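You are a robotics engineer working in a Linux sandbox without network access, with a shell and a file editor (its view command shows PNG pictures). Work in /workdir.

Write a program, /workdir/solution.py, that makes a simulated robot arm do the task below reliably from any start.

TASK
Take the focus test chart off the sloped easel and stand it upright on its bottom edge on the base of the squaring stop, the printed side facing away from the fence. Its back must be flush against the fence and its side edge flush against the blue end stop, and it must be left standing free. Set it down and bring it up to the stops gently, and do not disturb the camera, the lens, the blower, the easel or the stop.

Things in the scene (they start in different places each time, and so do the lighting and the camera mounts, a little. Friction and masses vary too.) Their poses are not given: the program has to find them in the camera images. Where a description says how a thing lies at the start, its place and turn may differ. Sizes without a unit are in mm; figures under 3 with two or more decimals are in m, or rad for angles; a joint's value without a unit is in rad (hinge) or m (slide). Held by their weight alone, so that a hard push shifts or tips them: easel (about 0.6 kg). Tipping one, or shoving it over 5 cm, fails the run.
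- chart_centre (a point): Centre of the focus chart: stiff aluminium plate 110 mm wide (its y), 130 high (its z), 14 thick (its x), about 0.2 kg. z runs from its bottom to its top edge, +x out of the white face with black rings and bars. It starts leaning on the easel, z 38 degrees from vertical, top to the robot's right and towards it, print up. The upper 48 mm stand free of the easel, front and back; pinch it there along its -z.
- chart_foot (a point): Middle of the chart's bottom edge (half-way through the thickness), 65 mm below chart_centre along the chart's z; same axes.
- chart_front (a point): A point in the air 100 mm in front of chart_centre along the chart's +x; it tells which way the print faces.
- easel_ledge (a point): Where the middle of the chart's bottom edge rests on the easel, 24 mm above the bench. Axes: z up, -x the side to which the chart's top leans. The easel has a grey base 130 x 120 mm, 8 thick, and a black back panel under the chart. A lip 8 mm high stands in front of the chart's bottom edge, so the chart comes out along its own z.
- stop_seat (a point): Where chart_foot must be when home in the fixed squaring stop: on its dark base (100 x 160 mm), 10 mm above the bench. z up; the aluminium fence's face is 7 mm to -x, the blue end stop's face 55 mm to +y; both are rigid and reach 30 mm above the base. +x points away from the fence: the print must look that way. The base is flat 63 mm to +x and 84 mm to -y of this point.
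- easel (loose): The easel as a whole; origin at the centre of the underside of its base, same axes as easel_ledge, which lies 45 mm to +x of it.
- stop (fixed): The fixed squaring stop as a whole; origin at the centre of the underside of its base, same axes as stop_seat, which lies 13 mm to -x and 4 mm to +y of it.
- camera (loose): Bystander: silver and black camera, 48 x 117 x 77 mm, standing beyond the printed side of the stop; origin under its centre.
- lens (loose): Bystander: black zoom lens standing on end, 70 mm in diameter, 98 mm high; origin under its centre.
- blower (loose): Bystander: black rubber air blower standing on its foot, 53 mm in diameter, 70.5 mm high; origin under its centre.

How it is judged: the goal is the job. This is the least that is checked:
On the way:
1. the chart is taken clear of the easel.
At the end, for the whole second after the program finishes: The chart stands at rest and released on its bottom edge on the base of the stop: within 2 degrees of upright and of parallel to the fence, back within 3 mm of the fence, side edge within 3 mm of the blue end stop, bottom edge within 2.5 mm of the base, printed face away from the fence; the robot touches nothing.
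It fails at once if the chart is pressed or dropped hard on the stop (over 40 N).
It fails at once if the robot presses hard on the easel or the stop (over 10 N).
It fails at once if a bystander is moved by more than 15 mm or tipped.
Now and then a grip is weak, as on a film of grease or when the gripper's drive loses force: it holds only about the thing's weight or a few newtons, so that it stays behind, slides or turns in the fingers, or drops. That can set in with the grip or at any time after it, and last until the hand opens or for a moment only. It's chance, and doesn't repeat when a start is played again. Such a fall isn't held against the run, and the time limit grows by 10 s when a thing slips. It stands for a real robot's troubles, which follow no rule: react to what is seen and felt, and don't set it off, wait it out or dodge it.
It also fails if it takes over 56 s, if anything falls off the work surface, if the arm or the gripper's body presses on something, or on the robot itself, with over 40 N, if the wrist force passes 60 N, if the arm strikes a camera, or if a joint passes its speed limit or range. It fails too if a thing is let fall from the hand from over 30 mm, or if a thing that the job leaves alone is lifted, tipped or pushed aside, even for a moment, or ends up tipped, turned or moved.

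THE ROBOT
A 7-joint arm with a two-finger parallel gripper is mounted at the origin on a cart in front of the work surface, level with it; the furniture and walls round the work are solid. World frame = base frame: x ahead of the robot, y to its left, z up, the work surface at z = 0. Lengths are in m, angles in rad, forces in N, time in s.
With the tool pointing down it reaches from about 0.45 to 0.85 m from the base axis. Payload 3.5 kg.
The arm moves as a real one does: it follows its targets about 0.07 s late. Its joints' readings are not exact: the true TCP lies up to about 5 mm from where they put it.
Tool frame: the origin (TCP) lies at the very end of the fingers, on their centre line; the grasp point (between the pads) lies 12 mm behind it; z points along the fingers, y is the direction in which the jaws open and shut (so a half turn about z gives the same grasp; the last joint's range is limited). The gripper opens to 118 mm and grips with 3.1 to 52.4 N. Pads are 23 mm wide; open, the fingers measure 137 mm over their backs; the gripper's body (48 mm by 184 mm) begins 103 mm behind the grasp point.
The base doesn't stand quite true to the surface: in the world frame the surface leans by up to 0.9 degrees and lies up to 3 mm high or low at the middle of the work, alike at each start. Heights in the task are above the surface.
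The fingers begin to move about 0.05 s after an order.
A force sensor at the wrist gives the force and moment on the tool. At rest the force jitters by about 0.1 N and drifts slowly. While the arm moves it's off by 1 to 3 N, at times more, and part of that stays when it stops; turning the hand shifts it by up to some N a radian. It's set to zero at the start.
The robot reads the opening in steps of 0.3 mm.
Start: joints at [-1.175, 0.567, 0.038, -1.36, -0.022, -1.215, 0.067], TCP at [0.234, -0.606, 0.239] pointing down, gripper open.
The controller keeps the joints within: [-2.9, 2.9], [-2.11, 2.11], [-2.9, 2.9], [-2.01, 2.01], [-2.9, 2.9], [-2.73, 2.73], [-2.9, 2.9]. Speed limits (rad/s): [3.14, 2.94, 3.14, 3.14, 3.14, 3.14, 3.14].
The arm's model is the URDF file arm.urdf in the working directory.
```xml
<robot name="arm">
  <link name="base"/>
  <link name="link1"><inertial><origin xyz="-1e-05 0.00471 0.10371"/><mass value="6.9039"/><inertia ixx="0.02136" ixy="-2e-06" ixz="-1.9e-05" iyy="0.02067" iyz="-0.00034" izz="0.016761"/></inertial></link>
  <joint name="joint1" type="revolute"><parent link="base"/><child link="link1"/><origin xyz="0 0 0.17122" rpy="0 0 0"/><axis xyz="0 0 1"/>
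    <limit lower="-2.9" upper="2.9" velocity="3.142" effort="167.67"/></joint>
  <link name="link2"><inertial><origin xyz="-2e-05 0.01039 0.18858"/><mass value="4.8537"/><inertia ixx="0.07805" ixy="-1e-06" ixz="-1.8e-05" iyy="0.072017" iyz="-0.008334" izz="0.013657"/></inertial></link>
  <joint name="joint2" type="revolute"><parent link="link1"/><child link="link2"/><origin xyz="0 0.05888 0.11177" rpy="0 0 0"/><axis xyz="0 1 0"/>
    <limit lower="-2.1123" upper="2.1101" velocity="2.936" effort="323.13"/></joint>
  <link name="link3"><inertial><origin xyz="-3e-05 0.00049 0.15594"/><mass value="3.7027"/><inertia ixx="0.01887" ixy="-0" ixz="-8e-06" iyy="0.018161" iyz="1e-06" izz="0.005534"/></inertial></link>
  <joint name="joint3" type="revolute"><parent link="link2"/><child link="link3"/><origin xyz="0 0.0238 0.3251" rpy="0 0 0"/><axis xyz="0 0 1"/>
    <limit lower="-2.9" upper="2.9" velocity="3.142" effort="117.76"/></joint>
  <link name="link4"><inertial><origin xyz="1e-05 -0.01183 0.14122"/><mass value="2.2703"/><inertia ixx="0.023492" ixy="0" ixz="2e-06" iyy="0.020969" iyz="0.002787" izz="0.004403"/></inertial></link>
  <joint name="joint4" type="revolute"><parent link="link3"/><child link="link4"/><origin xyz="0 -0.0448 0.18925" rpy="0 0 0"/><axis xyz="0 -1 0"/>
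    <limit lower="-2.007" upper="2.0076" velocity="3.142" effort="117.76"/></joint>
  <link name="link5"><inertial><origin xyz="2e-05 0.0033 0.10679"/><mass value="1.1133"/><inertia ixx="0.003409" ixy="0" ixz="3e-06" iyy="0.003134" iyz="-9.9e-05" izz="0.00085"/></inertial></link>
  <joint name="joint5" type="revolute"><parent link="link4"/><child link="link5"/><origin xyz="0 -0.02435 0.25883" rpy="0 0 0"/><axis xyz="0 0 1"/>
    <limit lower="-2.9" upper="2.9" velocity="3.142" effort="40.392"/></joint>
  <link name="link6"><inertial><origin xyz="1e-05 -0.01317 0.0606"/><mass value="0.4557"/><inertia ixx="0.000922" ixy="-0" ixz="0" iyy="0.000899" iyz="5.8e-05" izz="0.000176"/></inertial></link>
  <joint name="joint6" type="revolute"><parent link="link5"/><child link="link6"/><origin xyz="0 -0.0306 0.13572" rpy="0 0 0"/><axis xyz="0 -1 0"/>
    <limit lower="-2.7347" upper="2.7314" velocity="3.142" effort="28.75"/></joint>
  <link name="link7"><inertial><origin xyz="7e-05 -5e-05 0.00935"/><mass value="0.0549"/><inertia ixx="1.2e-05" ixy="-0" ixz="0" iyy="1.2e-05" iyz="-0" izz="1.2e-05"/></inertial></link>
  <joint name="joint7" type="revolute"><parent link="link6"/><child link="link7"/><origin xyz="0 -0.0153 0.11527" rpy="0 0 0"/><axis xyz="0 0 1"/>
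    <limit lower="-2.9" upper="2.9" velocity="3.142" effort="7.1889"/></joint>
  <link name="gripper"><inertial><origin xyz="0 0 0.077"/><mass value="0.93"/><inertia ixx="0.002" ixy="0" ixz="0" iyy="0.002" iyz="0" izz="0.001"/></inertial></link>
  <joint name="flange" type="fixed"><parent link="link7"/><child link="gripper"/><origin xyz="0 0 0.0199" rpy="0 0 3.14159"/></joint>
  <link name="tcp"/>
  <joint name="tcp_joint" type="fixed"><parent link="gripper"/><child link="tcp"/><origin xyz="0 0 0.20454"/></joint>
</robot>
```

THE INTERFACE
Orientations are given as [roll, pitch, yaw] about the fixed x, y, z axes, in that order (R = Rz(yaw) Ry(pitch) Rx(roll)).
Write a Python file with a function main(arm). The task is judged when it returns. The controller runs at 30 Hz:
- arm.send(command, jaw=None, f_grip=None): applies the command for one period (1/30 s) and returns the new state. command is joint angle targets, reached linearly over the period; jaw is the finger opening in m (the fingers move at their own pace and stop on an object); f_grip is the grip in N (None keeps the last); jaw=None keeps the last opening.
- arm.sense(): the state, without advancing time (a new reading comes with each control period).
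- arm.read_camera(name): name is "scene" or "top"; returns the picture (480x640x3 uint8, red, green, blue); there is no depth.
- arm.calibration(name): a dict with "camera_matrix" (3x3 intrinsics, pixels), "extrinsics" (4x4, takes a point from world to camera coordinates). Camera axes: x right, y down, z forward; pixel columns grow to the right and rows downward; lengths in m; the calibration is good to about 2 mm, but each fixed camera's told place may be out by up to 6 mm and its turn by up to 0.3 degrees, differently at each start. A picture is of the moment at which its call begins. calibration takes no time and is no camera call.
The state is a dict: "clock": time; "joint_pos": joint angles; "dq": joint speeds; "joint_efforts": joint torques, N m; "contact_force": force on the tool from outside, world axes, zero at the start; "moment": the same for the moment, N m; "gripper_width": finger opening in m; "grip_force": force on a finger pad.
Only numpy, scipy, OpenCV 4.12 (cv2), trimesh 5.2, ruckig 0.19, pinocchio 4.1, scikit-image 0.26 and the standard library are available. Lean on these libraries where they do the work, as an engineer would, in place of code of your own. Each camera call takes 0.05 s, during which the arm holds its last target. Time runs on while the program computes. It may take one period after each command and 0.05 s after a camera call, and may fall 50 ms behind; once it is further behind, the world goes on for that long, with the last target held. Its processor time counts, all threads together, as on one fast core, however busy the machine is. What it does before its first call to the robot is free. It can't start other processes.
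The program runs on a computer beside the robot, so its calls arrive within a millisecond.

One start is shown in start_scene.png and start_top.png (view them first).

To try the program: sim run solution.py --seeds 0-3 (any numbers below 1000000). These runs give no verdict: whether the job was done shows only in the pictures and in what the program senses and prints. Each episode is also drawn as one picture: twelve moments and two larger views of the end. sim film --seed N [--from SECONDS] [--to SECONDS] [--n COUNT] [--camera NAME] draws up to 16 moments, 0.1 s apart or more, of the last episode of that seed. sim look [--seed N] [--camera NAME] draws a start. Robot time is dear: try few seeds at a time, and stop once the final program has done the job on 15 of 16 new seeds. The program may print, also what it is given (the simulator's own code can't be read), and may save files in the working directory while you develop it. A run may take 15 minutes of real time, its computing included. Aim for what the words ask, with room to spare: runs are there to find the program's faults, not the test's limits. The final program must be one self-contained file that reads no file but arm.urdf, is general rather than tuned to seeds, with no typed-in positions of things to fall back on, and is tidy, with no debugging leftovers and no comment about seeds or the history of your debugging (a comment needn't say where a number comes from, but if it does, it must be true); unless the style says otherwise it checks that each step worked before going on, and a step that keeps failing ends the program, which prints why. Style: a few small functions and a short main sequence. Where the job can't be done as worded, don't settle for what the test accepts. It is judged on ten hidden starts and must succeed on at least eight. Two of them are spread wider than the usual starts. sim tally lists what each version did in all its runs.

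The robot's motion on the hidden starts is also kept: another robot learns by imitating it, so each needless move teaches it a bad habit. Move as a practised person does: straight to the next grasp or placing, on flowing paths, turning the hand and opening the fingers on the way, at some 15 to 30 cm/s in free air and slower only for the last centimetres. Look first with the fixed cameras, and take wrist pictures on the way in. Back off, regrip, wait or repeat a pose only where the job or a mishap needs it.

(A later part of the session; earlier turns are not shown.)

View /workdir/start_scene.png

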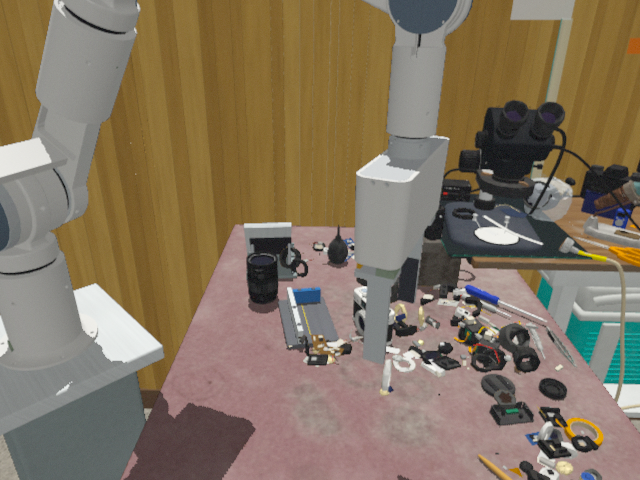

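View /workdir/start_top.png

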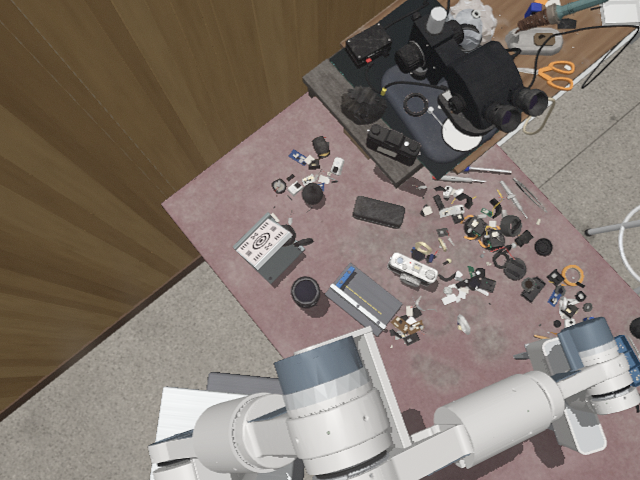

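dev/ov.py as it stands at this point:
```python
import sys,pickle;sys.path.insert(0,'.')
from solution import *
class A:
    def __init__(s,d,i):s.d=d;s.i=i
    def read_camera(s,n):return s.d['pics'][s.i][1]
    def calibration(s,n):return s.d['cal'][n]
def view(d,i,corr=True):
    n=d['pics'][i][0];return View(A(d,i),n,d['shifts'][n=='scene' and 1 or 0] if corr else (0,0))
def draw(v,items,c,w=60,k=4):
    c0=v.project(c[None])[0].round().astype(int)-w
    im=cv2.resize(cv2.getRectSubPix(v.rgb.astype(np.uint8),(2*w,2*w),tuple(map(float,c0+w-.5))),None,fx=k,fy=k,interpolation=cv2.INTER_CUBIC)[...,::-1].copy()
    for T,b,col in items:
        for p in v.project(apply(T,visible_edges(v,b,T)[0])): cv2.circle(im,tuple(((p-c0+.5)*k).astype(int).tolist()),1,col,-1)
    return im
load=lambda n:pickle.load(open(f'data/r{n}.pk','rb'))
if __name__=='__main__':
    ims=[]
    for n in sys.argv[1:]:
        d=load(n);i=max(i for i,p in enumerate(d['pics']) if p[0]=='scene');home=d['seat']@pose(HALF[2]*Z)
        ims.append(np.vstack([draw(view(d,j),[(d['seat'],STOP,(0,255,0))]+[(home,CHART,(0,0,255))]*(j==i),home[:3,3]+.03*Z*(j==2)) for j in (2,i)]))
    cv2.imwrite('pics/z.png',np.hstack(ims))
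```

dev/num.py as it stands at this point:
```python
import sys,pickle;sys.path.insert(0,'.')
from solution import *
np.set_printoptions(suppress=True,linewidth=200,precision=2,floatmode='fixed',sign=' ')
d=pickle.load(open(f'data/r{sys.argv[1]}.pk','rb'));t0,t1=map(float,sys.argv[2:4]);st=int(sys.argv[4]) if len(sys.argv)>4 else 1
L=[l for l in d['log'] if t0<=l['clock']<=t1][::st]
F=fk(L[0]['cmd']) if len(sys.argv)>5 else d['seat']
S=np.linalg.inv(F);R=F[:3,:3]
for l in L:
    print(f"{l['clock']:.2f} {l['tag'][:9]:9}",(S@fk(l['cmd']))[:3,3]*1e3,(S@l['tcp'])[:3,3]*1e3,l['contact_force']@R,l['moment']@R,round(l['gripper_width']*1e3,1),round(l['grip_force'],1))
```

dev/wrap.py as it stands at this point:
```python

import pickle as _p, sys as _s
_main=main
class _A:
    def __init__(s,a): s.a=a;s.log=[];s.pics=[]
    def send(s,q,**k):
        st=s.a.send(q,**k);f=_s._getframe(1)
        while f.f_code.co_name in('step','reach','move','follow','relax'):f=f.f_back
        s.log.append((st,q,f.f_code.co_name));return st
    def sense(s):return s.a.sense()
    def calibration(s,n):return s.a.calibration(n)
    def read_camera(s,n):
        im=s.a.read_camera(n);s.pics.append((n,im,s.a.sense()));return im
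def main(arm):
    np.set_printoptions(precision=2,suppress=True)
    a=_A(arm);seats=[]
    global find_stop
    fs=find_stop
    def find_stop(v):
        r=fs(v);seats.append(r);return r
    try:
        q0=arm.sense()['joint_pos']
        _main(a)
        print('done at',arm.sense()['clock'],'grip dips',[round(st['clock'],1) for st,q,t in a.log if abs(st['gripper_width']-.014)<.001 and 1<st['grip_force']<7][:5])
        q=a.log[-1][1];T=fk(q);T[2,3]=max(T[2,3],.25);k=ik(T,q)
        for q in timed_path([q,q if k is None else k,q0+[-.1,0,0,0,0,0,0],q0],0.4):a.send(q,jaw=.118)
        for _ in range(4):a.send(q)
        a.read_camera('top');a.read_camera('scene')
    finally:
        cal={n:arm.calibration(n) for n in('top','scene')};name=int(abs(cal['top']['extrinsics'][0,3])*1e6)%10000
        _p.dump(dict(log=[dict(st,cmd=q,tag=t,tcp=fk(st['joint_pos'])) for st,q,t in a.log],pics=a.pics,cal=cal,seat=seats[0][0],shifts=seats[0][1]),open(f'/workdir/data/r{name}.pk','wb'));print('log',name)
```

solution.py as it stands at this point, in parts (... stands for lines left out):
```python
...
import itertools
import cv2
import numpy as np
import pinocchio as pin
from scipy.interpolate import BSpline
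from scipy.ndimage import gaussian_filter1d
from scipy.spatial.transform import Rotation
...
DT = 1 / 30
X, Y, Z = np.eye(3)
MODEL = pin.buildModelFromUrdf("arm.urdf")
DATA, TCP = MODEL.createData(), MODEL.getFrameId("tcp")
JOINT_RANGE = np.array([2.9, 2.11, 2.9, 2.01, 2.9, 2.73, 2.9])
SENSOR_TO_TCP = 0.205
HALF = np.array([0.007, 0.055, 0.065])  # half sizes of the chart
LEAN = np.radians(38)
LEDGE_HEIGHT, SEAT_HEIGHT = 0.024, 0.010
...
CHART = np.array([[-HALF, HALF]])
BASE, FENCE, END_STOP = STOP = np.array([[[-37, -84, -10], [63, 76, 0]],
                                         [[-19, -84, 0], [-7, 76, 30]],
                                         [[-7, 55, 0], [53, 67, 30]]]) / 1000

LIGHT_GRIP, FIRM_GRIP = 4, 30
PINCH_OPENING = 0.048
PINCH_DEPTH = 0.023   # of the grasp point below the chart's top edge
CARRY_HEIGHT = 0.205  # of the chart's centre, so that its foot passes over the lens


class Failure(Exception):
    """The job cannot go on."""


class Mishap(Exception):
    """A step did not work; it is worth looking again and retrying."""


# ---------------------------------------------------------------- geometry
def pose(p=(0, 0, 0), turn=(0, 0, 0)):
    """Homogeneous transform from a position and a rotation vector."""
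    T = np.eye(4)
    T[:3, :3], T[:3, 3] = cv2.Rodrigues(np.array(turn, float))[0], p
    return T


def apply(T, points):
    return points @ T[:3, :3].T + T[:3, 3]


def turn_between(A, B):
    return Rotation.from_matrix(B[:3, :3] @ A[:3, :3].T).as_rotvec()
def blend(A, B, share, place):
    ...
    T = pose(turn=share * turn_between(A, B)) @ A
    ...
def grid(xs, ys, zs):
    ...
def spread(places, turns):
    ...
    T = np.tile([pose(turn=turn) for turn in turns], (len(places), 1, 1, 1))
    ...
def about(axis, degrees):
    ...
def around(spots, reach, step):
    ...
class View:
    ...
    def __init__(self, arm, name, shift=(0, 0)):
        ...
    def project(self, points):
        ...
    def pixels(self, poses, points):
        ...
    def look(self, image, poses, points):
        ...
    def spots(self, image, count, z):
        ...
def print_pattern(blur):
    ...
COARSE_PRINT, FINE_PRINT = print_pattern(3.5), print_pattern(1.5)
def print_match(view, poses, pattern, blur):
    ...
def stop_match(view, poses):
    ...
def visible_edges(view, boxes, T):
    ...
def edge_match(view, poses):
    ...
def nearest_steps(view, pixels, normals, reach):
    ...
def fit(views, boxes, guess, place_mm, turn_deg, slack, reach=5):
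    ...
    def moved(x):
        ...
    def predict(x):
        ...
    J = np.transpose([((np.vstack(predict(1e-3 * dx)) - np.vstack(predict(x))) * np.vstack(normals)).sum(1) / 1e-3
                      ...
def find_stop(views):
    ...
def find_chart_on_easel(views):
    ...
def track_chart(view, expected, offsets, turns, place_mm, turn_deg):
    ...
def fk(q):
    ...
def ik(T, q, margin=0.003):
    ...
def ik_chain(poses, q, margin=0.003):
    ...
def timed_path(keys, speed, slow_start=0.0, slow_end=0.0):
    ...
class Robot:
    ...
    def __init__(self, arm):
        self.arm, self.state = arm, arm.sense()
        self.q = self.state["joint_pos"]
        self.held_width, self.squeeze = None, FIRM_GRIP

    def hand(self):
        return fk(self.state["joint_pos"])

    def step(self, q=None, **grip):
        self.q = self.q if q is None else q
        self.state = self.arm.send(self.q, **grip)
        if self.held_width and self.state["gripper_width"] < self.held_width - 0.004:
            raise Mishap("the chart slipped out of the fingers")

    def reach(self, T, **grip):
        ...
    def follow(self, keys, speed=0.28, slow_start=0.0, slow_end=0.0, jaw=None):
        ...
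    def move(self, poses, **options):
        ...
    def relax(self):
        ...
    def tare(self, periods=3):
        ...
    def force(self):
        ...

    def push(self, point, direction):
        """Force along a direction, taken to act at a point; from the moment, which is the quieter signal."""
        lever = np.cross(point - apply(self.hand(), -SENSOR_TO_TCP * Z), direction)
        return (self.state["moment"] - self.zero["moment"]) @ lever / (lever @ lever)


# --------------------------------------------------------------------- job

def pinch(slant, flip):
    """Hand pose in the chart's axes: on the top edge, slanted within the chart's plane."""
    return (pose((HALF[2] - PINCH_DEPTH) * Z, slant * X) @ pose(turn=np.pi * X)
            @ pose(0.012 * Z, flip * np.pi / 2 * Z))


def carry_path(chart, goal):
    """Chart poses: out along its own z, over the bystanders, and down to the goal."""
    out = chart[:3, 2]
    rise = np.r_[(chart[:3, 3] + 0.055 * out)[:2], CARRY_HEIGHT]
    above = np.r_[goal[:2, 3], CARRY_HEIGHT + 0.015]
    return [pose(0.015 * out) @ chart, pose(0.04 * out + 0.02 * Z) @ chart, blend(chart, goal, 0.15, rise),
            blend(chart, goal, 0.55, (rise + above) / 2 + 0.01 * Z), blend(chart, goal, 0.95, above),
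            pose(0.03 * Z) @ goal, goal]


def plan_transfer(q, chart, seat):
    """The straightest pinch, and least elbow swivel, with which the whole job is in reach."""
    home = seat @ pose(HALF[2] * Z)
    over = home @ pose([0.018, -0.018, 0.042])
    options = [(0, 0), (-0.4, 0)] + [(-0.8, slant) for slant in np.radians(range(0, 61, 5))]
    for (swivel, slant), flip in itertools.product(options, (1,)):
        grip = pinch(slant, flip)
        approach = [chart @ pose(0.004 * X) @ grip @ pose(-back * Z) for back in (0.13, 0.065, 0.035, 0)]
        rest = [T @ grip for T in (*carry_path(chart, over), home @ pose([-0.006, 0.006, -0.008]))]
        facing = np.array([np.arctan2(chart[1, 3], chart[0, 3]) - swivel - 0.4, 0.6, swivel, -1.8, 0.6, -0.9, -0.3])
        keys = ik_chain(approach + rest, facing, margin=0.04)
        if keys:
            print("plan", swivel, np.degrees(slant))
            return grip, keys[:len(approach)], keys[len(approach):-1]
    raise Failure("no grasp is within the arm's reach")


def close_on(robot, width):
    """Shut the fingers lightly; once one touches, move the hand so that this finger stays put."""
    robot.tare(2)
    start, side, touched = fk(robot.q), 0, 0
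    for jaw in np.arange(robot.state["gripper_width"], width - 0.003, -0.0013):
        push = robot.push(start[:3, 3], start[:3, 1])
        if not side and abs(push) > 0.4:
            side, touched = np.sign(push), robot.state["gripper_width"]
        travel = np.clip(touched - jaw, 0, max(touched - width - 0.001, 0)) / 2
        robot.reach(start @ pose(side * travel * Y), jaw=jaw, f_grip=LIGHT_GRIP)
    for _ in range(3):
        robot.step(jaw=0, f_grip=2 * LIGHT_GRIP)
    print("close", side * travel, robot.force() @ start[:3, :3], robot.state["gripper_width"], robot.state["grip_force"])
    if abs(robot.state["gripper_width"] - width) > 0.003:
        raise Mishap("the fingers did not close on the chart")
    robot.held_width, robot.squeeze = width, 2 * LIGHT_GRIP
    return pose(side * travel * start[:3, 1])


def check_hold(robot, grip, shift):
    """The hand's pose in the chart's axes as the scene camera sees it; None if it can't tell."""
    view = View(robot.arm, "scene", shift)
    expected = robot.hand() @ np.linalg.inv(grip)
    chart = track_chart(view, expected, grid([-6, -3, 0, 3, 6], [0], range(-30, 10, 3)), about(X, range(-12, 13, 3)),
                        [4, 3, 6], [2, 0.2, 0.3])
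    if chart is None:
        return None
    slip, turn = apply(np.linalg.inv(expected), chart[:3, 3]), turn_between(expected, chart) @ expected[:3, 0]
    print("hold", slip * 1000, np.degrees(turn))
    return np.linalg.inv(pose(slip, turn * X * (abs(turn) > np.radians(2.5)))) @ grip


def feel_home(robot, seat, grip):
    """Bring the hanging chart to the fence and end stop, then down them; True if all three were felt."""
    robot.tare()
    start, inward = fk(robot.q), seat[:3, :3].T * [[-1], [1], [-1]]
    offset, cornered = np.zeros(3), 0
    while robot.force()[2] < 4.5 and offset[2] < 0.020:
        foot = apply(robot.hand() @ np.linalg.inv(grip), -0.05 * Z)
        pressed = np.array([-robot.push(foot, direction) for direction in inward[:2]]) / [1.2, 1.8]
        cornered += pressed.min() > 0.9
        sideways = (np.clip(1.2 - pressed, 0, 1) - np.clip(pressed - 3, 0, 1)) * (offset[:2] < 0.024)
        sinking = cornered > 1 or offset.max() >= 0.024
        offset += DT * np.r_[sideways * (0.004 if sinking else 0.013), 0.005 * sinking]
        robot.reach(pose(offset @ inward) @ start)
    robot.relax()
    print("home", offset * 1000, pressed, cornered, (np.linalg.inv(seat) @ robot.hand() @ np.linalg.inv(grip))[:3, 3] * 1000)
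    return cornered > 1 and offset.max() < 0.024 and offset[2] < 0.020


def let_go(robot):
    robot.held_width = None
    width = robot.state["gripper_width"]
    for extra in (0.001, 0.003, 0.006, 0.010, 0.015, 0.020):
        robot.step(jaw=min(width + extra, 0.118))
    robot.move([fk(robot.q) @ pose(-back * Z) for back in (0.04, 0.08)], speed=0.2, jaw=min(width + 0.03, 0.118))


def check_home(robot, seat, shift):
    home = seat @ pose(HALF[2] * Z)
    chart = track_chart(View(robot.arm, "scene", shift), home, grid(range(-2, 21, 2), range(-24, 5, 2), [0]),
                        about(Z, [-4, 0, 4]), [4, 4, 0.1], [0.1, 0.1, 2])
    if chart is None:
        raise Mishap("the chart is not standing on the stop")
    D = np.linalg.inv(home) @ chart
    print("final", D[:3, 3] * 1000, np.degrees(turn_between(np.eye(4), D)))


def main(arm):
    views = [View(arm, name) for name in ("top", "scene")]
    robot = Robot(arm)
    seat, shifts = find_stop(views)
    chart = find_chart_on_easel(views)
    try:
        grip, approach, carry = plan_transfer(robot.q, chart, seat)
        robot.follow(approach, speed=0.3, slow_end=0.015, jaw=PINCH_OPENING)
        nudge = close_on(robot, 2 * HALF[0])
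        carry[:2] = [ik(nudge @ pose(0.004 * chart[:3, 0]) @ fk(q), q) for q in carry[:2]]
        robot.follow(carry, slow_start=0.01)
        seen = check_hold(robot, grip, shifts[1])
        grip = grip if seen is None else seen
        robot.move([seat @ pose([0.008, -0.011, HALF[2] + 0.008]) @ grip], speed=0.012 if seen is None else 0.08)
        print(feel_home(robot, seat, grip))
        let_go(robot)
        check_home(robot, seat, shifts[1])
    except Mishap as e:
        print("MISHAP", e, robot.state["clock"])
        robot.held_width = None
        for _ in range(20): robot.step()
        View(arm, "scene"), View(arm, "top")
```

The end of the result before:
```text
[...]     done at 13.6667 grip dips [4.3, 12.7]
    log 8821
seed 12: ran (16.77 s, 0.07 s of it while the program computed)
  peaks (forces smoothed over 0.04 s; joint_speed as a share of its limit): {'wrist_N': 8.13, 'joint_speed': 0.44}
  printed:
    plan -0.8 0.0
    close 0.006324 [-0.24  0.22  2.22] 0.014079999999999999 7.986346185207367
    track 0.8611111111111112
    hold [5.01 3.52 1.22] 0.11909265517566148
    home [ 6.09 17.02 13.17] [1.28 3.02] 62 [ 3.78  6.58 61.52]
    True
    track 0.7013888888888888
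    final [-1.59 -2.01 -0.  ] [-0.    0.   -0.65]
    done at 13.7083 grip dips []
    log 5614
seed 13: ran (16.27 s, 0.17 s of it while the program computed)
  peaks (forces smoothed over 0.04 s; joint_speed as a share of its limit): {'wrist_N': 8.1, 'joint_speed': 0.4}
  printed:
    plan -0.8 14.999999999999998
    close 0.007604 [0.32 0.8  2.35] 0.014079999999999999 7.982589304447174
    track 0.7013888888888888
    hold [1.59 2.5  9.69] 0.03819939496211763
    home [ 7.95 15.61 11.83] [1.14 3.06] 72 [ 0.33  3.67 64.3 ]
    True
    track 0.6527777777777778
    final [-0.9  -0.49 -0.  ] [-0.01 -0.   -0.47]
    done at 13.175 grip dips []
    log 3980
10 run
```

```bash
cd /workdir; cat > dev/audit.py <<'E'
import sys;sys.path.insert(0,'dev')
from ov import *
np.set_printoptions(precision=1,suppress=True)
ims=[];dif=[]
EAS=np.array([[[-.065,-.06,0],[.065,.06,.008]]])
for n in sys.argv[1:]:
    d=load(n);N=len(d['pics']);V=[view(d,N-2),view(d,N-1)];home=d['seat']@pose(HALF[2]*Z)
    c,_,sup=fit(V,CHART,home,[4,4,.1],[.2,.2,2],slack=.1,reach=3);D=np.linalg.inv(home)@c
    ct,_,_=fit(V[:1],CHART,home,[4,4,.1],[.2,.2,2],slack=.1,reach=3);Dt=np.linalg.inv(home)@ct
    print(n,'both',D[:2,3]*1e3,np.degrees(turn_between(np.eye(4),D))[2].round(2),round(sup,2),'top',Dt[:2,3]*1e3,np.degrees(turn_between(np.eye(4),Dt))[2].round(2),'maxF',max(np.linalg.norm(l['contact_force']) for l in d['log']).round(1))
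    ims.append(draw(V[0],[(d['seat'],STOP,(0,255,0)),(home,CHART,(0,0,255))],home[:3,3],45,4))
    a,b=view(d,0).white,V[0].white
    dif.append(cv2.resize(np.dstack([a,a,b])[150:350,180:480].astype(np.uint8),(360,240),interpolation=cv2.INTER_CUBIC))
def tile(L,k=5):
    L=L+[L[0]*0]*(-len(L)%k);return np.vstack([np.hstack(L[i:i+k]) for i in range(0,len(L),k)])
cv2.imwrite('pics/z.png',np.vstack([tile(ims),tile(dif)]))
E
python3 dev/audit.py 3069 6504 1642 9289 2175 5469 9150 8821 5614 3980; python3 dev/num.py 5469 8.2 10 3
```

View /workdir/pics/z.png

```text
3069 both [-1.1 -1.6] -0.08 0.74 top [-0.9 -1.6] -0.19 maxF 8.4
6504 both [-1.1 -2.6] -0.46 0.76 top [-0.7 -2.2] -0.22 maxF 9.5
1642 both [-0.7 -1.1] -0.21 0.88 top [-1.3 -1.2] 0.15 maxF 9.4
9289 both [-1.5 -1.2] -0.15 0.81 top [-2.3 -0.8] 0.34 maxF 12.2
2175 both [-2.3 -1.6] -0.67 0.86 top [-1.6 -1.5] -0.44 maxF 8.3
5469 both [-0.5  1.1] 0.31 0.92 top [-0.4  1.1] 0.12 maxF 8.6
9150 both [-1.2 -2. ] -0.95 0.8 top [-0.6 -2. ] 0.07 maxF 9.2
8821 both [-1.6 -1.1] -0.38 0.75 top [-0.6 -1.1] -0.15 maxF 8.2
5614 both [-1.2 -1.4] -0.52 0.71 top [-0.6  1.4] 0.41 maxF 8.7
3980 both [-1.3 -1.4] -0.22 0.47 top [-1.5 -1.3] 0.14 maxF 8.7
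8.22 feel_home [ 5.31 -9.51 94.51] [  5.87 -10.98  93.25] [ 0.16 -0.69 -3.04] [-0.02 -0.00  0.01] 13.8 30.0
8.32 feel_home [ 4.01 -8.21 94.51] [ 3.97 -9.49 92.41] [-0.25 -1.15 -2.89] [-0.02  0.01 -0.02] 13.8 30.0
8.42 feel_home [ 2.71 -6.91 94.51] [ 2.91 -7.99 92.92] [-0.29 -0.85 -3.24] [-0.01  0.00 -0.01] 13.8 30.0
8.52 feel_home [ 1.41 -5.61 94.51] [ 1.98 -6.52 93.73] [-0.31 -1.05 -2.47] [-0.01 -0.01 -0.01] 13.8 30.0
8.62 feel_home [ 0.11 -4.31 94.51] [ 0.89 -5.14 94.19] [-0.42 -1.64 -2.70] [-0.38 -0.06 -0.03] 13.8 30.0
8.72 feel_home [-1.09 -4.16 94.51] [ 0.51 -4.66 94.51] [ 0.72 -6.02 -2.78] [-1.64 -0.31 -0.08] 13.8 30.0
8.82 feel_home [-1.19 -4.30 94.17] [-0.17 -4.68 94.63] [ 1.19 -5.94 -2.82] [-1.53 -0.40 -0.10] 13.8 30.0
8.92 feel_home [-1.23 -4.31 93.67] [-0.15 -4.71 94.55] [ 0.99 -5.87 -1.40] [-1.46 -0.28 -0.07] 13.8 30.0
9.02 feel_home [-1.38 -4.31 93.17] [-0.26 -4.77 94.41] [ 0.71 -5.14 -1.95] [-1.26 -0.26 -0.07] 13.8 30.0
9.12 feel_home [-1.52 -4.31 92.67] [-0.67 -4.79 94.18] [ 0.86 -4.85 -2.13] [-1.12 -0.30 -0.08] 13.8 30.0
9.22 feel_home [-1.65 -4.31 92.17] [-0.98 -4.85 93.97] [ 0.70 -4.38 -1.84] [-0.99 -0.25 -0.07] 13.8 30.0
9.32 feel_home [-1.84 -4.31 91.67] [-1.25 -4.86 93.75] [ 0.26 -4.21 -1.92] [-0.98 -0.15 -0.05] 13.8 30.0
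9.42 feel_home [-2.18 -4.31 91.17] [-1.41 -4.80 93.20] [ 0.17 -5.01 -1.78] [-1.17 -0.15 -0.05] 13.8 30.0
9.52 feel_home [-2.47 -4.31 90.67] [-2.05 -4.78 92.04] [ 0.23 -5.28 -1.68] [-1.17 -0.11 -0.05] 13.8 30.0
9.62 feel_home [-2.82 -4.31 90.17] [-2.44 -4.72 91.00] [ 0.06 -6.29 -1.09] [-1.47 -0.11 -0.05] 13.8 30.0
9.72 feel_home [-3.15 -4.31 89.67] [-2.72 -4.76 90.35] [ 0.24 -7.01  0.39] [-1.55 -0.17 -0.06] 13.8 30.0
9.82 let_go    [-2.68 -4.83 90.27] [-2.68 -4.89 90.22] [-0.06 -7.42  4.14] [-1.49 -0.03 -0.03] 13.8 30.0
9.92 let_go    [-2.68 -4.83 90.27] [-2.63 -4.23 90.06] [ 0.59 -0.59 -0.23] [ 0.04 -0.03 -0.02] 16.6 0.0
```

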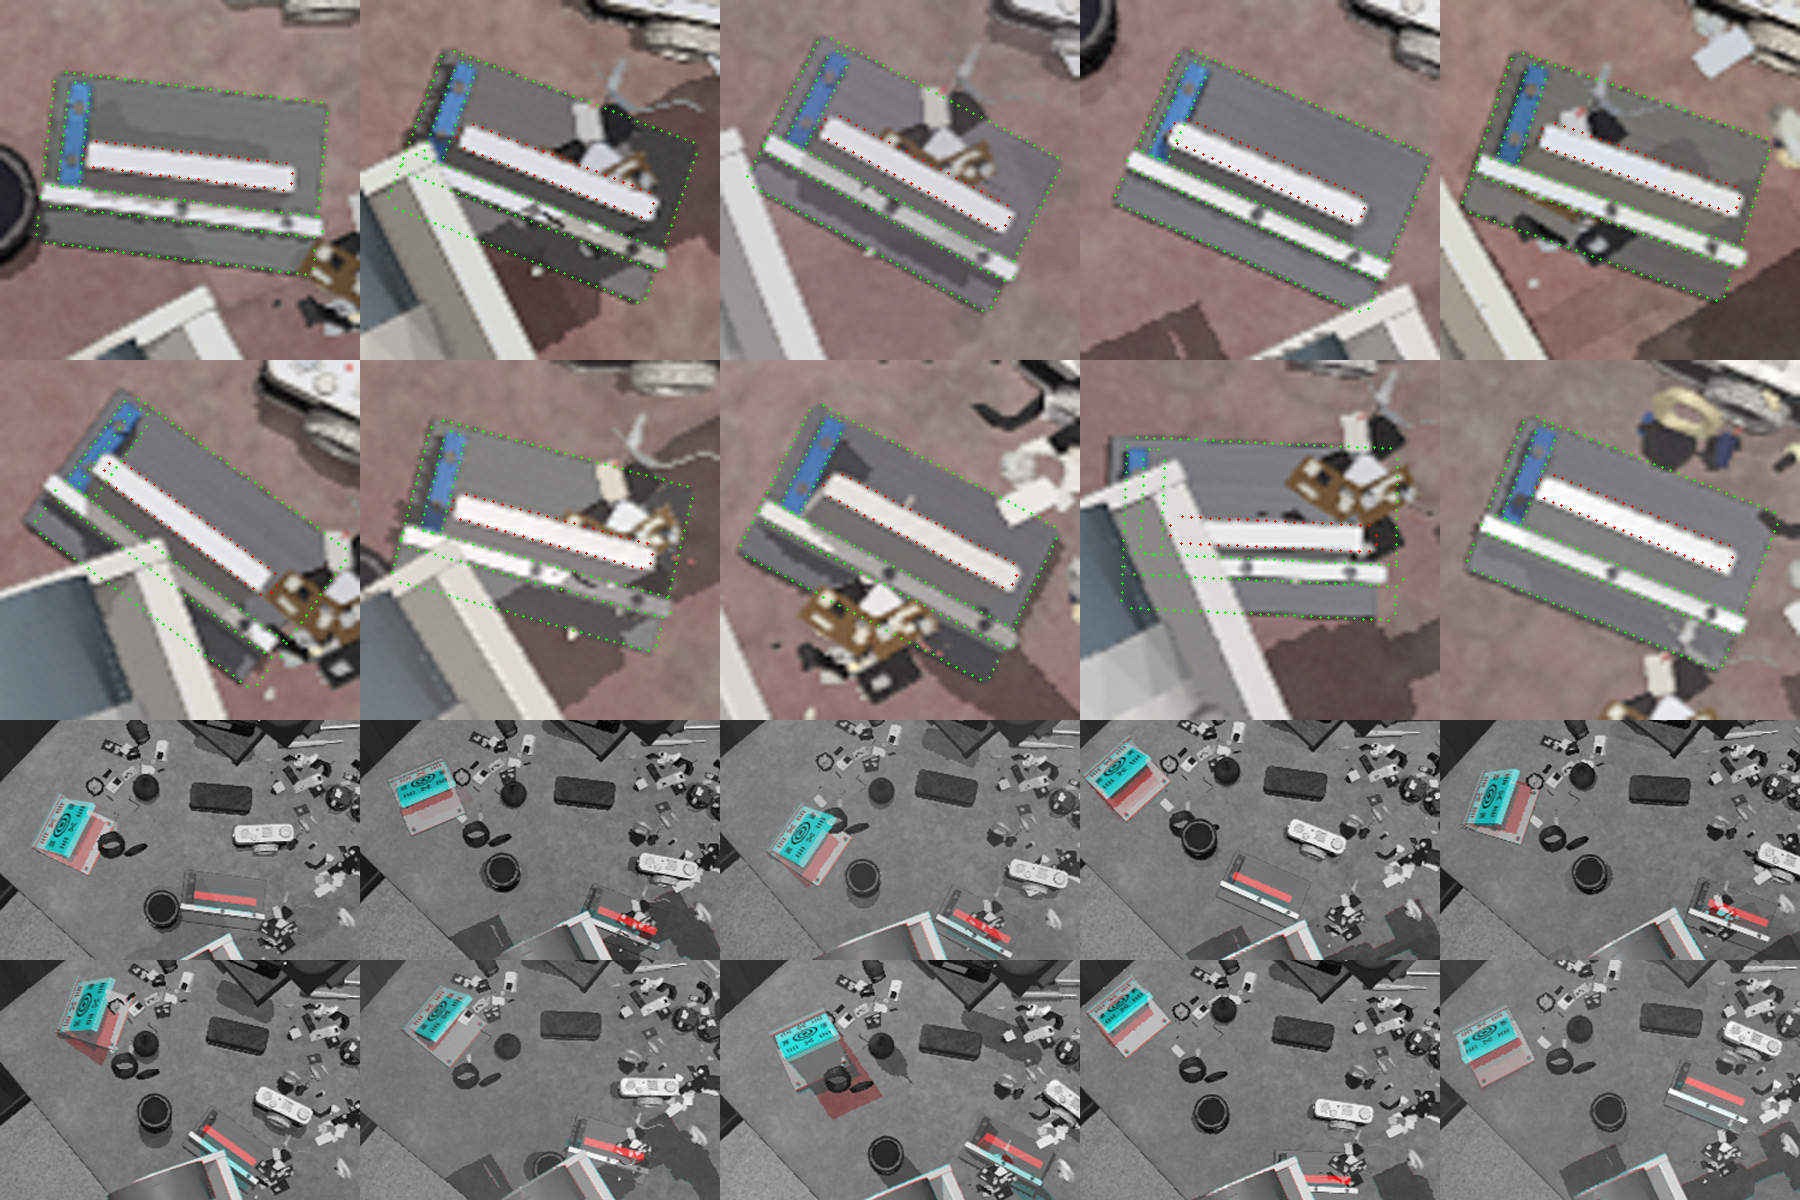

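```bash
cd /workdir; python3 - <<'E'
s=open('solution.py').read()
a=s.index('# --------------------------------------------------------------------- job')
s=s[:a]+'''# --------------------------------------------------------------------- job

def pinch(slant, flip):
    """Hand pose in the chart's axes: on the top edge, slanted within the chart's plane."""
    return (pose((HALF[2] - PINCH_DEPTH) * Z, slant * X) @ pose(turn=np.pi * X)
            @ pose(0.012 * Z, flip * np.pi / 2 * Z))


def carry_path(chart, goal):
    """Chart poses: out along its own z, over the bystanders, and down to the goal."""
    out = chart[:3, 2]
    if np.linalg.norm((goal - chart)[:2, 3]) < 0.04 and np.linalg.norm(turn_between(chart, goal)) < 0.4:
        return [pose(0.01 * out) @ chart, pose(0.02 * out) @ chart, goal]
    rise = np.r_[(chart[:3, 3] + 0.06 * out)[:2], CARRY_HEIGHT]
    above = np.r_[goal[:2, 3], CARRY_HEIGHT + 0.015]
    return [pose(0.02 * out) @ chart, pose(0.055 * out) @ chart, blend(chart, goal, 0.15, rise),
            blend(chart, goal, 0.55, (rise + above) / 2 + 0.01 * Z), blend(chart, goal, 0.95, above),
            pose(0.03 * Z) @ goal, goal]


def plan_pinch(robot, chart, home):
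    """The straightest pinch, and least elbow swivel, with which the whole job is in reach."""
    hand = robot.hand()
    flips = sorted((1, -1), key=lambda flip: -hand[:3, 1] @ (chart @ pinch(0, flip))[:3, 1])
    options = [(robot.q[2], 0), (-0.4, 0)] + [(-0.8, slant) for slant in np.radians(range(0, 61, 5))]
    backs = (0.13, 0.065, 0.035, 0)[int(np.linalg.norm((hand - chart)[:3, 3]) < 0.2):]
    # A leaning chart yields to the finger behind it but jams under the one in front, so aim a little in front.
    aim = chart @ pose(0.0065 * chart[2, 0] * X)
    for (swivel, slant), flip in itertools.product(options, flips):
        grip = pinch(slant, flip)
        approach = [aim @ grip @ pose(-back * Z) for back in backs]
        rest = [T @ grip for T in (*carry_path(chart, home @ OVER), home @ pose([-0.008, 0.010, -0.010]))]
        keys = ik_chain(approach + rest, robot.facing(chart, swivel), margin=0.04)
        if keys:
            print("plan", swivel, np.degrees(slant), flip)
            return grip, keys[:len(approach)]
    raise Failure("no grasp is within the arm's reach")


def close_on(robot, width):
    """Shut the fingers lightly; once one touches, move the hand so that this finger stays put."""
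    robot.tare(2)
    start, side, touched = fk(robot.q), 0, 0
    for jaw in np.arange(robot.state["gripper_width"], width - 0.003, -0.0013):
        push = robot.push(start[:3, 3], start[:3, 1])
        if not side and abs(push) > 0.4:
            side, touched = np.sign(push), robot.state["gripper_width"]
        travel = np.clip(touched - jaw, 0, max(touched - width - 0.001, 0)) / 2
        robot.reach(start @ pose(side * travel * Y), jaw=jaw, f_grip=LIGHT_GRIP)
    robot.squeeze = 2 * LIGHT_GRIP
    for _ in range(3):
        robot.step(jaw=0, f_grip=robot.squeeze)
    print("close", side * travel, robot.force() @ start[:3, :3], robot.state["gripper_width"], robot.state["grip_force"])
    if abs(robot.state["gripper_width"] - width) > 0.003:
        let_go(robot)
        raise Mishap("the fingers did not close on the chart")
    robot.held_width = width


def pick(robot, chart, home):
    robot.grip, approach = plan_pinch(robot, chart, home)
    robot.follow(approach, speed=0.3, slow_end=0.015, jaw=PINCH_OPENING)
    close_on(robot, 2 * HALF[0])


def carry(robot, home):
    robot.move([T @ robot.grip for T in carry_path(robot.chart(), home @ OVER)], slow_start=0.01)


def lower(robot, bench):
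    """See how the chart hangs in the fingers, then lower it to just short of the corner."""
    expected = robot.chart()
    chart = track_chart(bench.view("scene"), expected, grid(range(-6, 7, 3), [0], range(-30, 13, 3)),
                        about(X, range(-12, 13, 3)), [4, 3, 6], [2, 0.2, 0.3])
    if chart is not None:
        slip, turn = apply(np.linalg.inv(expected), chart[:3, 3]), turn_between(expected, chart) @ expected[:3, 0]
        print("hold", slip * 1000, np.degrees(turn))
        robot.grip = np.linalg.inv(pose(slip, turn * X * (abs(turn) > np.radians(2.5)))) @ robot.grip
    robot.move([bench.home @ HOVER @ robot.grip], speed=0.012 if chart is None else 0.08)


def feel_home(robot, home):
    """Bring the hanging chart to the fence and end stop, then down them; True if all three were felt."""
    robot.tare()
    start, inward = fk(robot.q), home[:3, :3].T * [[-1], [1], [-1]]
    offset, limit, cornered = np.zeros(3), np.array([0.022, 0.032, 0.024]), 0
    while robot.force()[2] < TOUCHDOWN_FORCE and offset[2] < limit[2]:
        foot = apply(robot.chart(), -0.05 * Z)
        pressed = np.array([-robot.push(foot, direction) for direction in inward[:2]]) / CORNER_FORCE
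        cornered += pressed.min() > 0.9
        sideways = (np.clip(1.2 - pressed, 0, 1) - np.clip(pressed - 2.5, 0, 1)) * (offset < limit)[:2]
        sinking = cornered > 1 or any(offset >= limit)
        offset += DT * np.r_[sideways * (0.004 if sinking else 0.013), 0.005 * sinking]
        robot.reach(pose(offset @ inward) @ start)
    robot.relax()
    print("home", offset * 1000, pressed, cornered, (np.linalg.inv(home) @ robot.chart())[:3, 3] * 1000)
    return all(offset < limit) and offset[2] > 0.002


def let_go(robot):
    """Open the fingers, slowly at first, and draw them off the chart."""
    robot.held_width = None
    width = robot.state["gripper_width"]
    for extra in (0.001, 0.003, 0.006, 0.010, 0.015, 0.020):
        robot.step(jaw=width + extra)
    robot.move([fk(robot.q) @ pose(-back * Z) for back in (0.04, 0.08)], speed=0.2, jaw=PINCH_OPENING)


def is_home(chart, home):
    if chart is None:
        return False
    gap = apply(np.linalg.inv(home), chart[:3, 3])
    print("final", gap * 1000, np.degrees(turn_between(home, chart)))
    return gap[0] < 0.0025 and gap[1] > -0.006 and np.linalg.norm(turn_between(home, chart)) < np.radians(2.5)


class Bench:
    """What the first pictures showed: the chart's home, and how far each camera is out there."""

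    def __init__(self, arm):
        self.arm, self.first = arm, [View(arm, name) for name in CAMERAS]
        seat, shifts = find_stop(self.first)
        self.home, self.shifts = seat @ pose(HALF[2] * Z), dict(zip(CAMERAS, shifts))

    def view(self, name):
        return View(self.arm, name, self.shifts[name])

    def chart_on_stop(self):
        return track_chart(self.view("scene"), self.home, grid(range(-2, 31, 2), range(-28, 5, 2), [0]),
                           about(Z, [-4, 0, 4]), [4, 4, 0.1], [0.1, 0.1, 2])


def find_again(robot, bench, chart):
    """After a mishap: is the chart where it was? If not, go back to the start pose for a clear view."""
    robot.settle(jaw=PINCH_OPENING)
    views = [View(robot.arm, name) for name in CAMERAS]
    found, _, support = fit(views, CHART, chart, [4, 6, 4], [1, 0.4, 1.2], slack=1.8)
    print("again", support, bench.chart_on_stop() is not None)
    if support > 0.5:
        return found
    robot.withdraw()
    views = [View(robot.arm, name) for name in CAMERAS]
    raise Failure("lost")


def main(arm):
    bench, robot = Bench(arm), Robot(arm)
    chart = find_chart_on_easel(bench.first)
    try:
      for _ in range(ATTEMPTS):
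        try:
            if not robot.held_width:
                pick(robot, chart, bench.home)
            carry(robot, bench.home)
            lower(robot, bench)
            felt = feel_home(robot, bench.home)
            let_go(robot)
            chart = bench.chart_on_stop()
            if is_home(chart, bench.home) and felt:
                return
            if chart is None:
                chart = bench.home
                raise Mishap("not seen")
            print("The chart is not squarely in the corner.")
        except Mishap as why:
            print(f"Mishap: {why}.", robot.state["clock"])
            if not robot.held_width:
                chart = find_again(robot, bench, chart)
    except Failure as why:
        print(why)
'''
s=s.replace("PINCH_DEPTH = 0.023 ","PINCH_DEPTH = 0.021 ")
s=s.replace("\n\nclass Failure",'''TOUCHDOWN_FORCE, CORNER_FORCE = 4.5, np.array([1.2, 1.8])
CAMERAS = ("top", "scene")
ATTEMPTS = 5


class Failure''')
s=s.replace("def apply(T","OVER, HOVER = pose([0.018, -0.018, 0.042]), pose([0.009, -0.012, 0.010])\n\n\ndef apply(T")
s=s.replace('''        self.q = self.state["joint_pos"]
        self.held_width, self.squeeze = None, FIRM_GRIP
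''','''        self.q = self.start = self.state["joint_pos"]
        self.grip, self.held_width, self.squeeze = None, None, FIRM_GRIP
''')
s=s.replace('''    def step(self''','''    def chart(self):
        return self.hand() @ np.linalg.inv(self.grip)

    def facing(self, T, swivel):
        """The start joints, swung round towards a pose and given an elbow swivel: a seed for ik."""
        q, hand = self.start.copy(), fk(self.start)
        q[0] += np.arctan2(T[1, 3], T[0, 3]) - np.arctan2(hand[1, 3], hand[0, 3]) - swivel
        q[2] = swivel
        return q

    def settle(self, jaw):
        """Coast to a stop and give whatever fell the time to come to rest."""
        drift = self.state["dq"] * DT
        for period in range(18):
            self.step(self.q + drift * max(0.7 - 0.2 * period, 0), jaw=jaw if period > 5 else None)

    def withdraw(self):
        """Rise, and go back to the start pose, where the arm hides little."""
        hand = fk(self.q)
        raised = ik(pose(max(0.25 - hand[2, 3], 0) * Z) @ hand, self.q, margin=-1)
        self.follow([np.clip(raised, 0.02 - JOINT_RANGE, JOINT_RANGE - 0.02), self.start], speed=0.3)

    def step(self''')
s=s.replace('''            raise Mishap("the chart slipped out''','''            self.held_width = None
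            raise Mishap("the chart slipped out''')
open('solution.py','w').write(s)
w=open('dev/wrap.py').read()
w=w.replace("    def send(s,q,**k):\n","""    def send(s,q,**k):
        if SLIP:
            now=s.a.sense();tag=s.log[-1][2] if s.log else ''
            if k.get('jaw') is not None:s.jaw=k['jaw']
            phase,delay,dur,w=s.slip
            if tag==phase and not hasattr(s,'t0'):s.t0=now['clock']+delay
            if hasattr(s,'t0') and now['clock']>=s.t0 and not hasattr(s,'over'):
                if now['clock']>=s.t0+dur or s.jaw>0.014:s.over=1;k['jaw']=s.jaw
                else:k['jaw']=w
""").replace("s.a=a;s.log=[];s.pics=[]","s.a=a;s.log=[];s.pics=[];s.slip=SLIP and SLIP[int(abs(a.calibration('top')['extrinsics'][0,3])*1e6)%10000]")
w=w.replace("'follow','relax')","'follow','relax','tare')").replace("        q=a.log[-1][1];T","        if not AUDIT:return\n        q=a.log[-1][1];T")
open('dev/wrap.py','w').write(w)
E
cat > dev/go.sh <<'E'
#!/bin/bash
# go.sh seeds slipdict audit
cd /workdir; (cat solution.py; echo "SLIP=$2;AUDIT=${3:-0}"; cat dev/wrap.py) > dev/run.py; sim run dev/run.py --seeds $1 | grep -v drawn | sed 's/peaks (.*limit)/peaks/'
E
chmod +x dev/go.sh
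dev/go.sh 4-10 "{3069:('carry',0,0.75,.0155),6504:('carry',0.8,.4,.016),1642:('carry',1.3,.4,.016),9289:('carry',1.8,.4,.016),2175:('carry',2.3,.4,.016),5469:('feel_home',0.3,9,.0146),9150:('carry',2.0,.05,.0146)}"
```

```text
seed 4: ran (18.75 s, 0.2 s of it while the program computed)
  peaks: {'wrist_N': 5.96, 'joint_speed': 0.42}
  printed:
    plan -0.4 0.0 1
    close 0.0010760000000000001 [-0.53 -0.24 -5.13] 0.014079999999999999 8.0693618953228
    Mishap: the chart slipped out of the fingers. 5.3417
    track 0.2569444444444444
    again 0.811965811965812 False
    plan -0.3999442779087983 0.0 1
    close 0.0004360000000000002 [ 0.39 -0.01 -1.15] 0.014079999999999999 7.965268045663834
    track 0.8125
    hold [ 1.04  1.28 -5.57] -0.8835249386532052
    home [ 5.33 19.8  14.67] [2.44 0.62] 85 [ 4.36  9.1  -4.27]
    track 0.6458333333333334
    final [-1.55 -0.11 -0.  ] [-0.01 -0.   -0.88]
    done at 17.45 grip dips [16.5]
    log 3069
seed 5: ran (13.33 s, 0.2 s of it while the program computed)
  peaks: {'wrist_N': 7.57, 'joint_speed': 0.4}
  printed:
    plan -0.8 5.0 1
    close 0.002996 [ 0.85  0.2  -1.09] 0.014079999999999999 7.8405024111270905
    track 0.7152777777777778
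    hold [ 1.23 -0.05 -6.45] -1.3440993744344913
    home [10.03 12.64  8.17] [0.9 3.1] 43 [-0.5   0.76  3.26]
    track 0.7361111111111112
    final [-0.59 -4.21 -0.  ] [0.01 0.   0.1 ]
    done at 12.0333 grip dips [4.5]
    log 6504
seed 6: ran (9.68 s, 0.2 s of it while the program computed)
  peaks: {'wrist_N': 2.65, 'joint_speed': 0.4}
  printed:
    plan -0.8 0.0 1
    close 0.003636 [-0.26 -0.63  0.89] 0.014079999999999999 8.011178523302078
    Mishap: the chart slipped out of the fingers. 6.1333
    track 0.3055555555555556
    again 0.4658119658119658 False
    lost
    done at 8.3833 grip dips []
    log 1642
seed 7: ran (25.51 s, 0.23 s of it while the program computed)
  peaks: {'wrist_N': 2.46, 'joint_speed': 0.43}
  printed:
    plan -0.8 0.0 1
    close 0.003636 [0.34 0.25 0.77] 0.014079999999999999 7.896064594388008
    Mishap: the chart slipped out of the fingers. 7.075
    track 0.3888888888888889
    again 0.5641025641025641 True
    plan -0.7999739195343992 0.0 1
    close 0.0 [ 0.48 -0.16 -0.09] 0.006912 0.0
    Mishap: the fingers did not close on the chart. 12.1083
    track 0.2569444444444444
    again 0.5683760683760684 False
    plan -0.7999487592163433 0.0 1
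    close 0.0 [-0.03  0.27 -0.23] 0.006912 0.0
    Mishap: the fingers did not close on the chart. 15.8917
    track 0.2638888888888889
    again 0.5641025641025641 False
    plan -0.7998499194392474 0.0 1
    close 0.0 [-0.15  0.15 -0.53] 0.006912 0.0
    Mishap: the fingers did not close on the chart. 19.675
    track 0.24305555555555555
    again 0.5427350427350427 False
    plan -0.799925840035012 0.0 1
    close 0.0 [ 0.23  0.03 -0.08] 0.006912 0.0
    Mishap: the fingers did not close on the chart. 23.4583
    track 0.24305555555555555
    again 0.5598290598290598 False
    done at 24.2083 grip dips [4.6]
    log 9289
seed 8: ran (11.02 s, 0.1 s of it while the program computed)
  peaks: {'wrist_N': 4.03, 'joint_speed': 0.43}
  printed:
    plan 0.038606932692611694 0.0 1
    close 0.001716 [ 1.4  -0.49 -4.2 ] 0.014079999999999999 7.996281534433365
    Mishap: the chart slipped out of the fingers. 7.4333
    track 0.2847222222222222
    again 0.40229885057471265 False
    lost
    done at 9.7167 grip dips []
    log 2175
seed 9: ran (19.83 s, 0.1 s of it while the program computed)
  peaks: {'wrist_N': 8.91, 'joint_speed': 0.41}
  printed:
    plan -0.4 0.0 1
    close 0.006324 [-0.46 -0.45  1.76] 0.014079999999999999 7.984934002161026
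    track 0.8775510204081632
    hold [1.01 0.77 5.43] -1.436933516266762
    home [15.87 16.82  0.17] [1.11 1.3 ] 2 [-6.13  4.5  10.3 ]
    track 0.8877551020408163
    final [-0.28  1.79  0.  ] [0.01 0.   0.45]
    The chart is not squarely in the corner.
    plan -0.399833716742998 0.0 1
    close 0.0 [0.   0.24 1.13] 0.014079999999999999 7.960832566022873
    track 0.8979591836734694
    hold [ 2.01  0.43 -0.47] 1.2848499162249336
    home [10.51 12.47 11.17] [2.04 2.44] 68 [-0.8   2.95 -0.46]
    track 0.8877551020408163
    final [-0.73  1.93  0.  ] [0.01 0.   0.52]
    done at 18.5333 grip dips [8.7, 8.8, 8.8, 8.8, 9.1]
    log 5469
seed 10: ran (12.17 s, 0.07 s of it while the program computed)
  peaks: {'wrist_N': 7.29, 'joint_speed': 0.4}
  printed:
    plan -0.4 0.0 1
    close 0.006324 [0.17 0.61 1.65] 0.014079999999999999 7.9799701273441315
    track 0.8263888888888888
    hold [ 1.19  1.57 -8.19] -0.3546755353971611
    home [11.52 13.55  5.33] [2.44 2.67] 33 [-1.92  0.36  5.95]
    track 0.7361111111111112
    final [-1.53 -2.28 -0.01] [ 0.    0.   -1.17]
    done at 10.875 grip dips []
    log 9150
7 run
```

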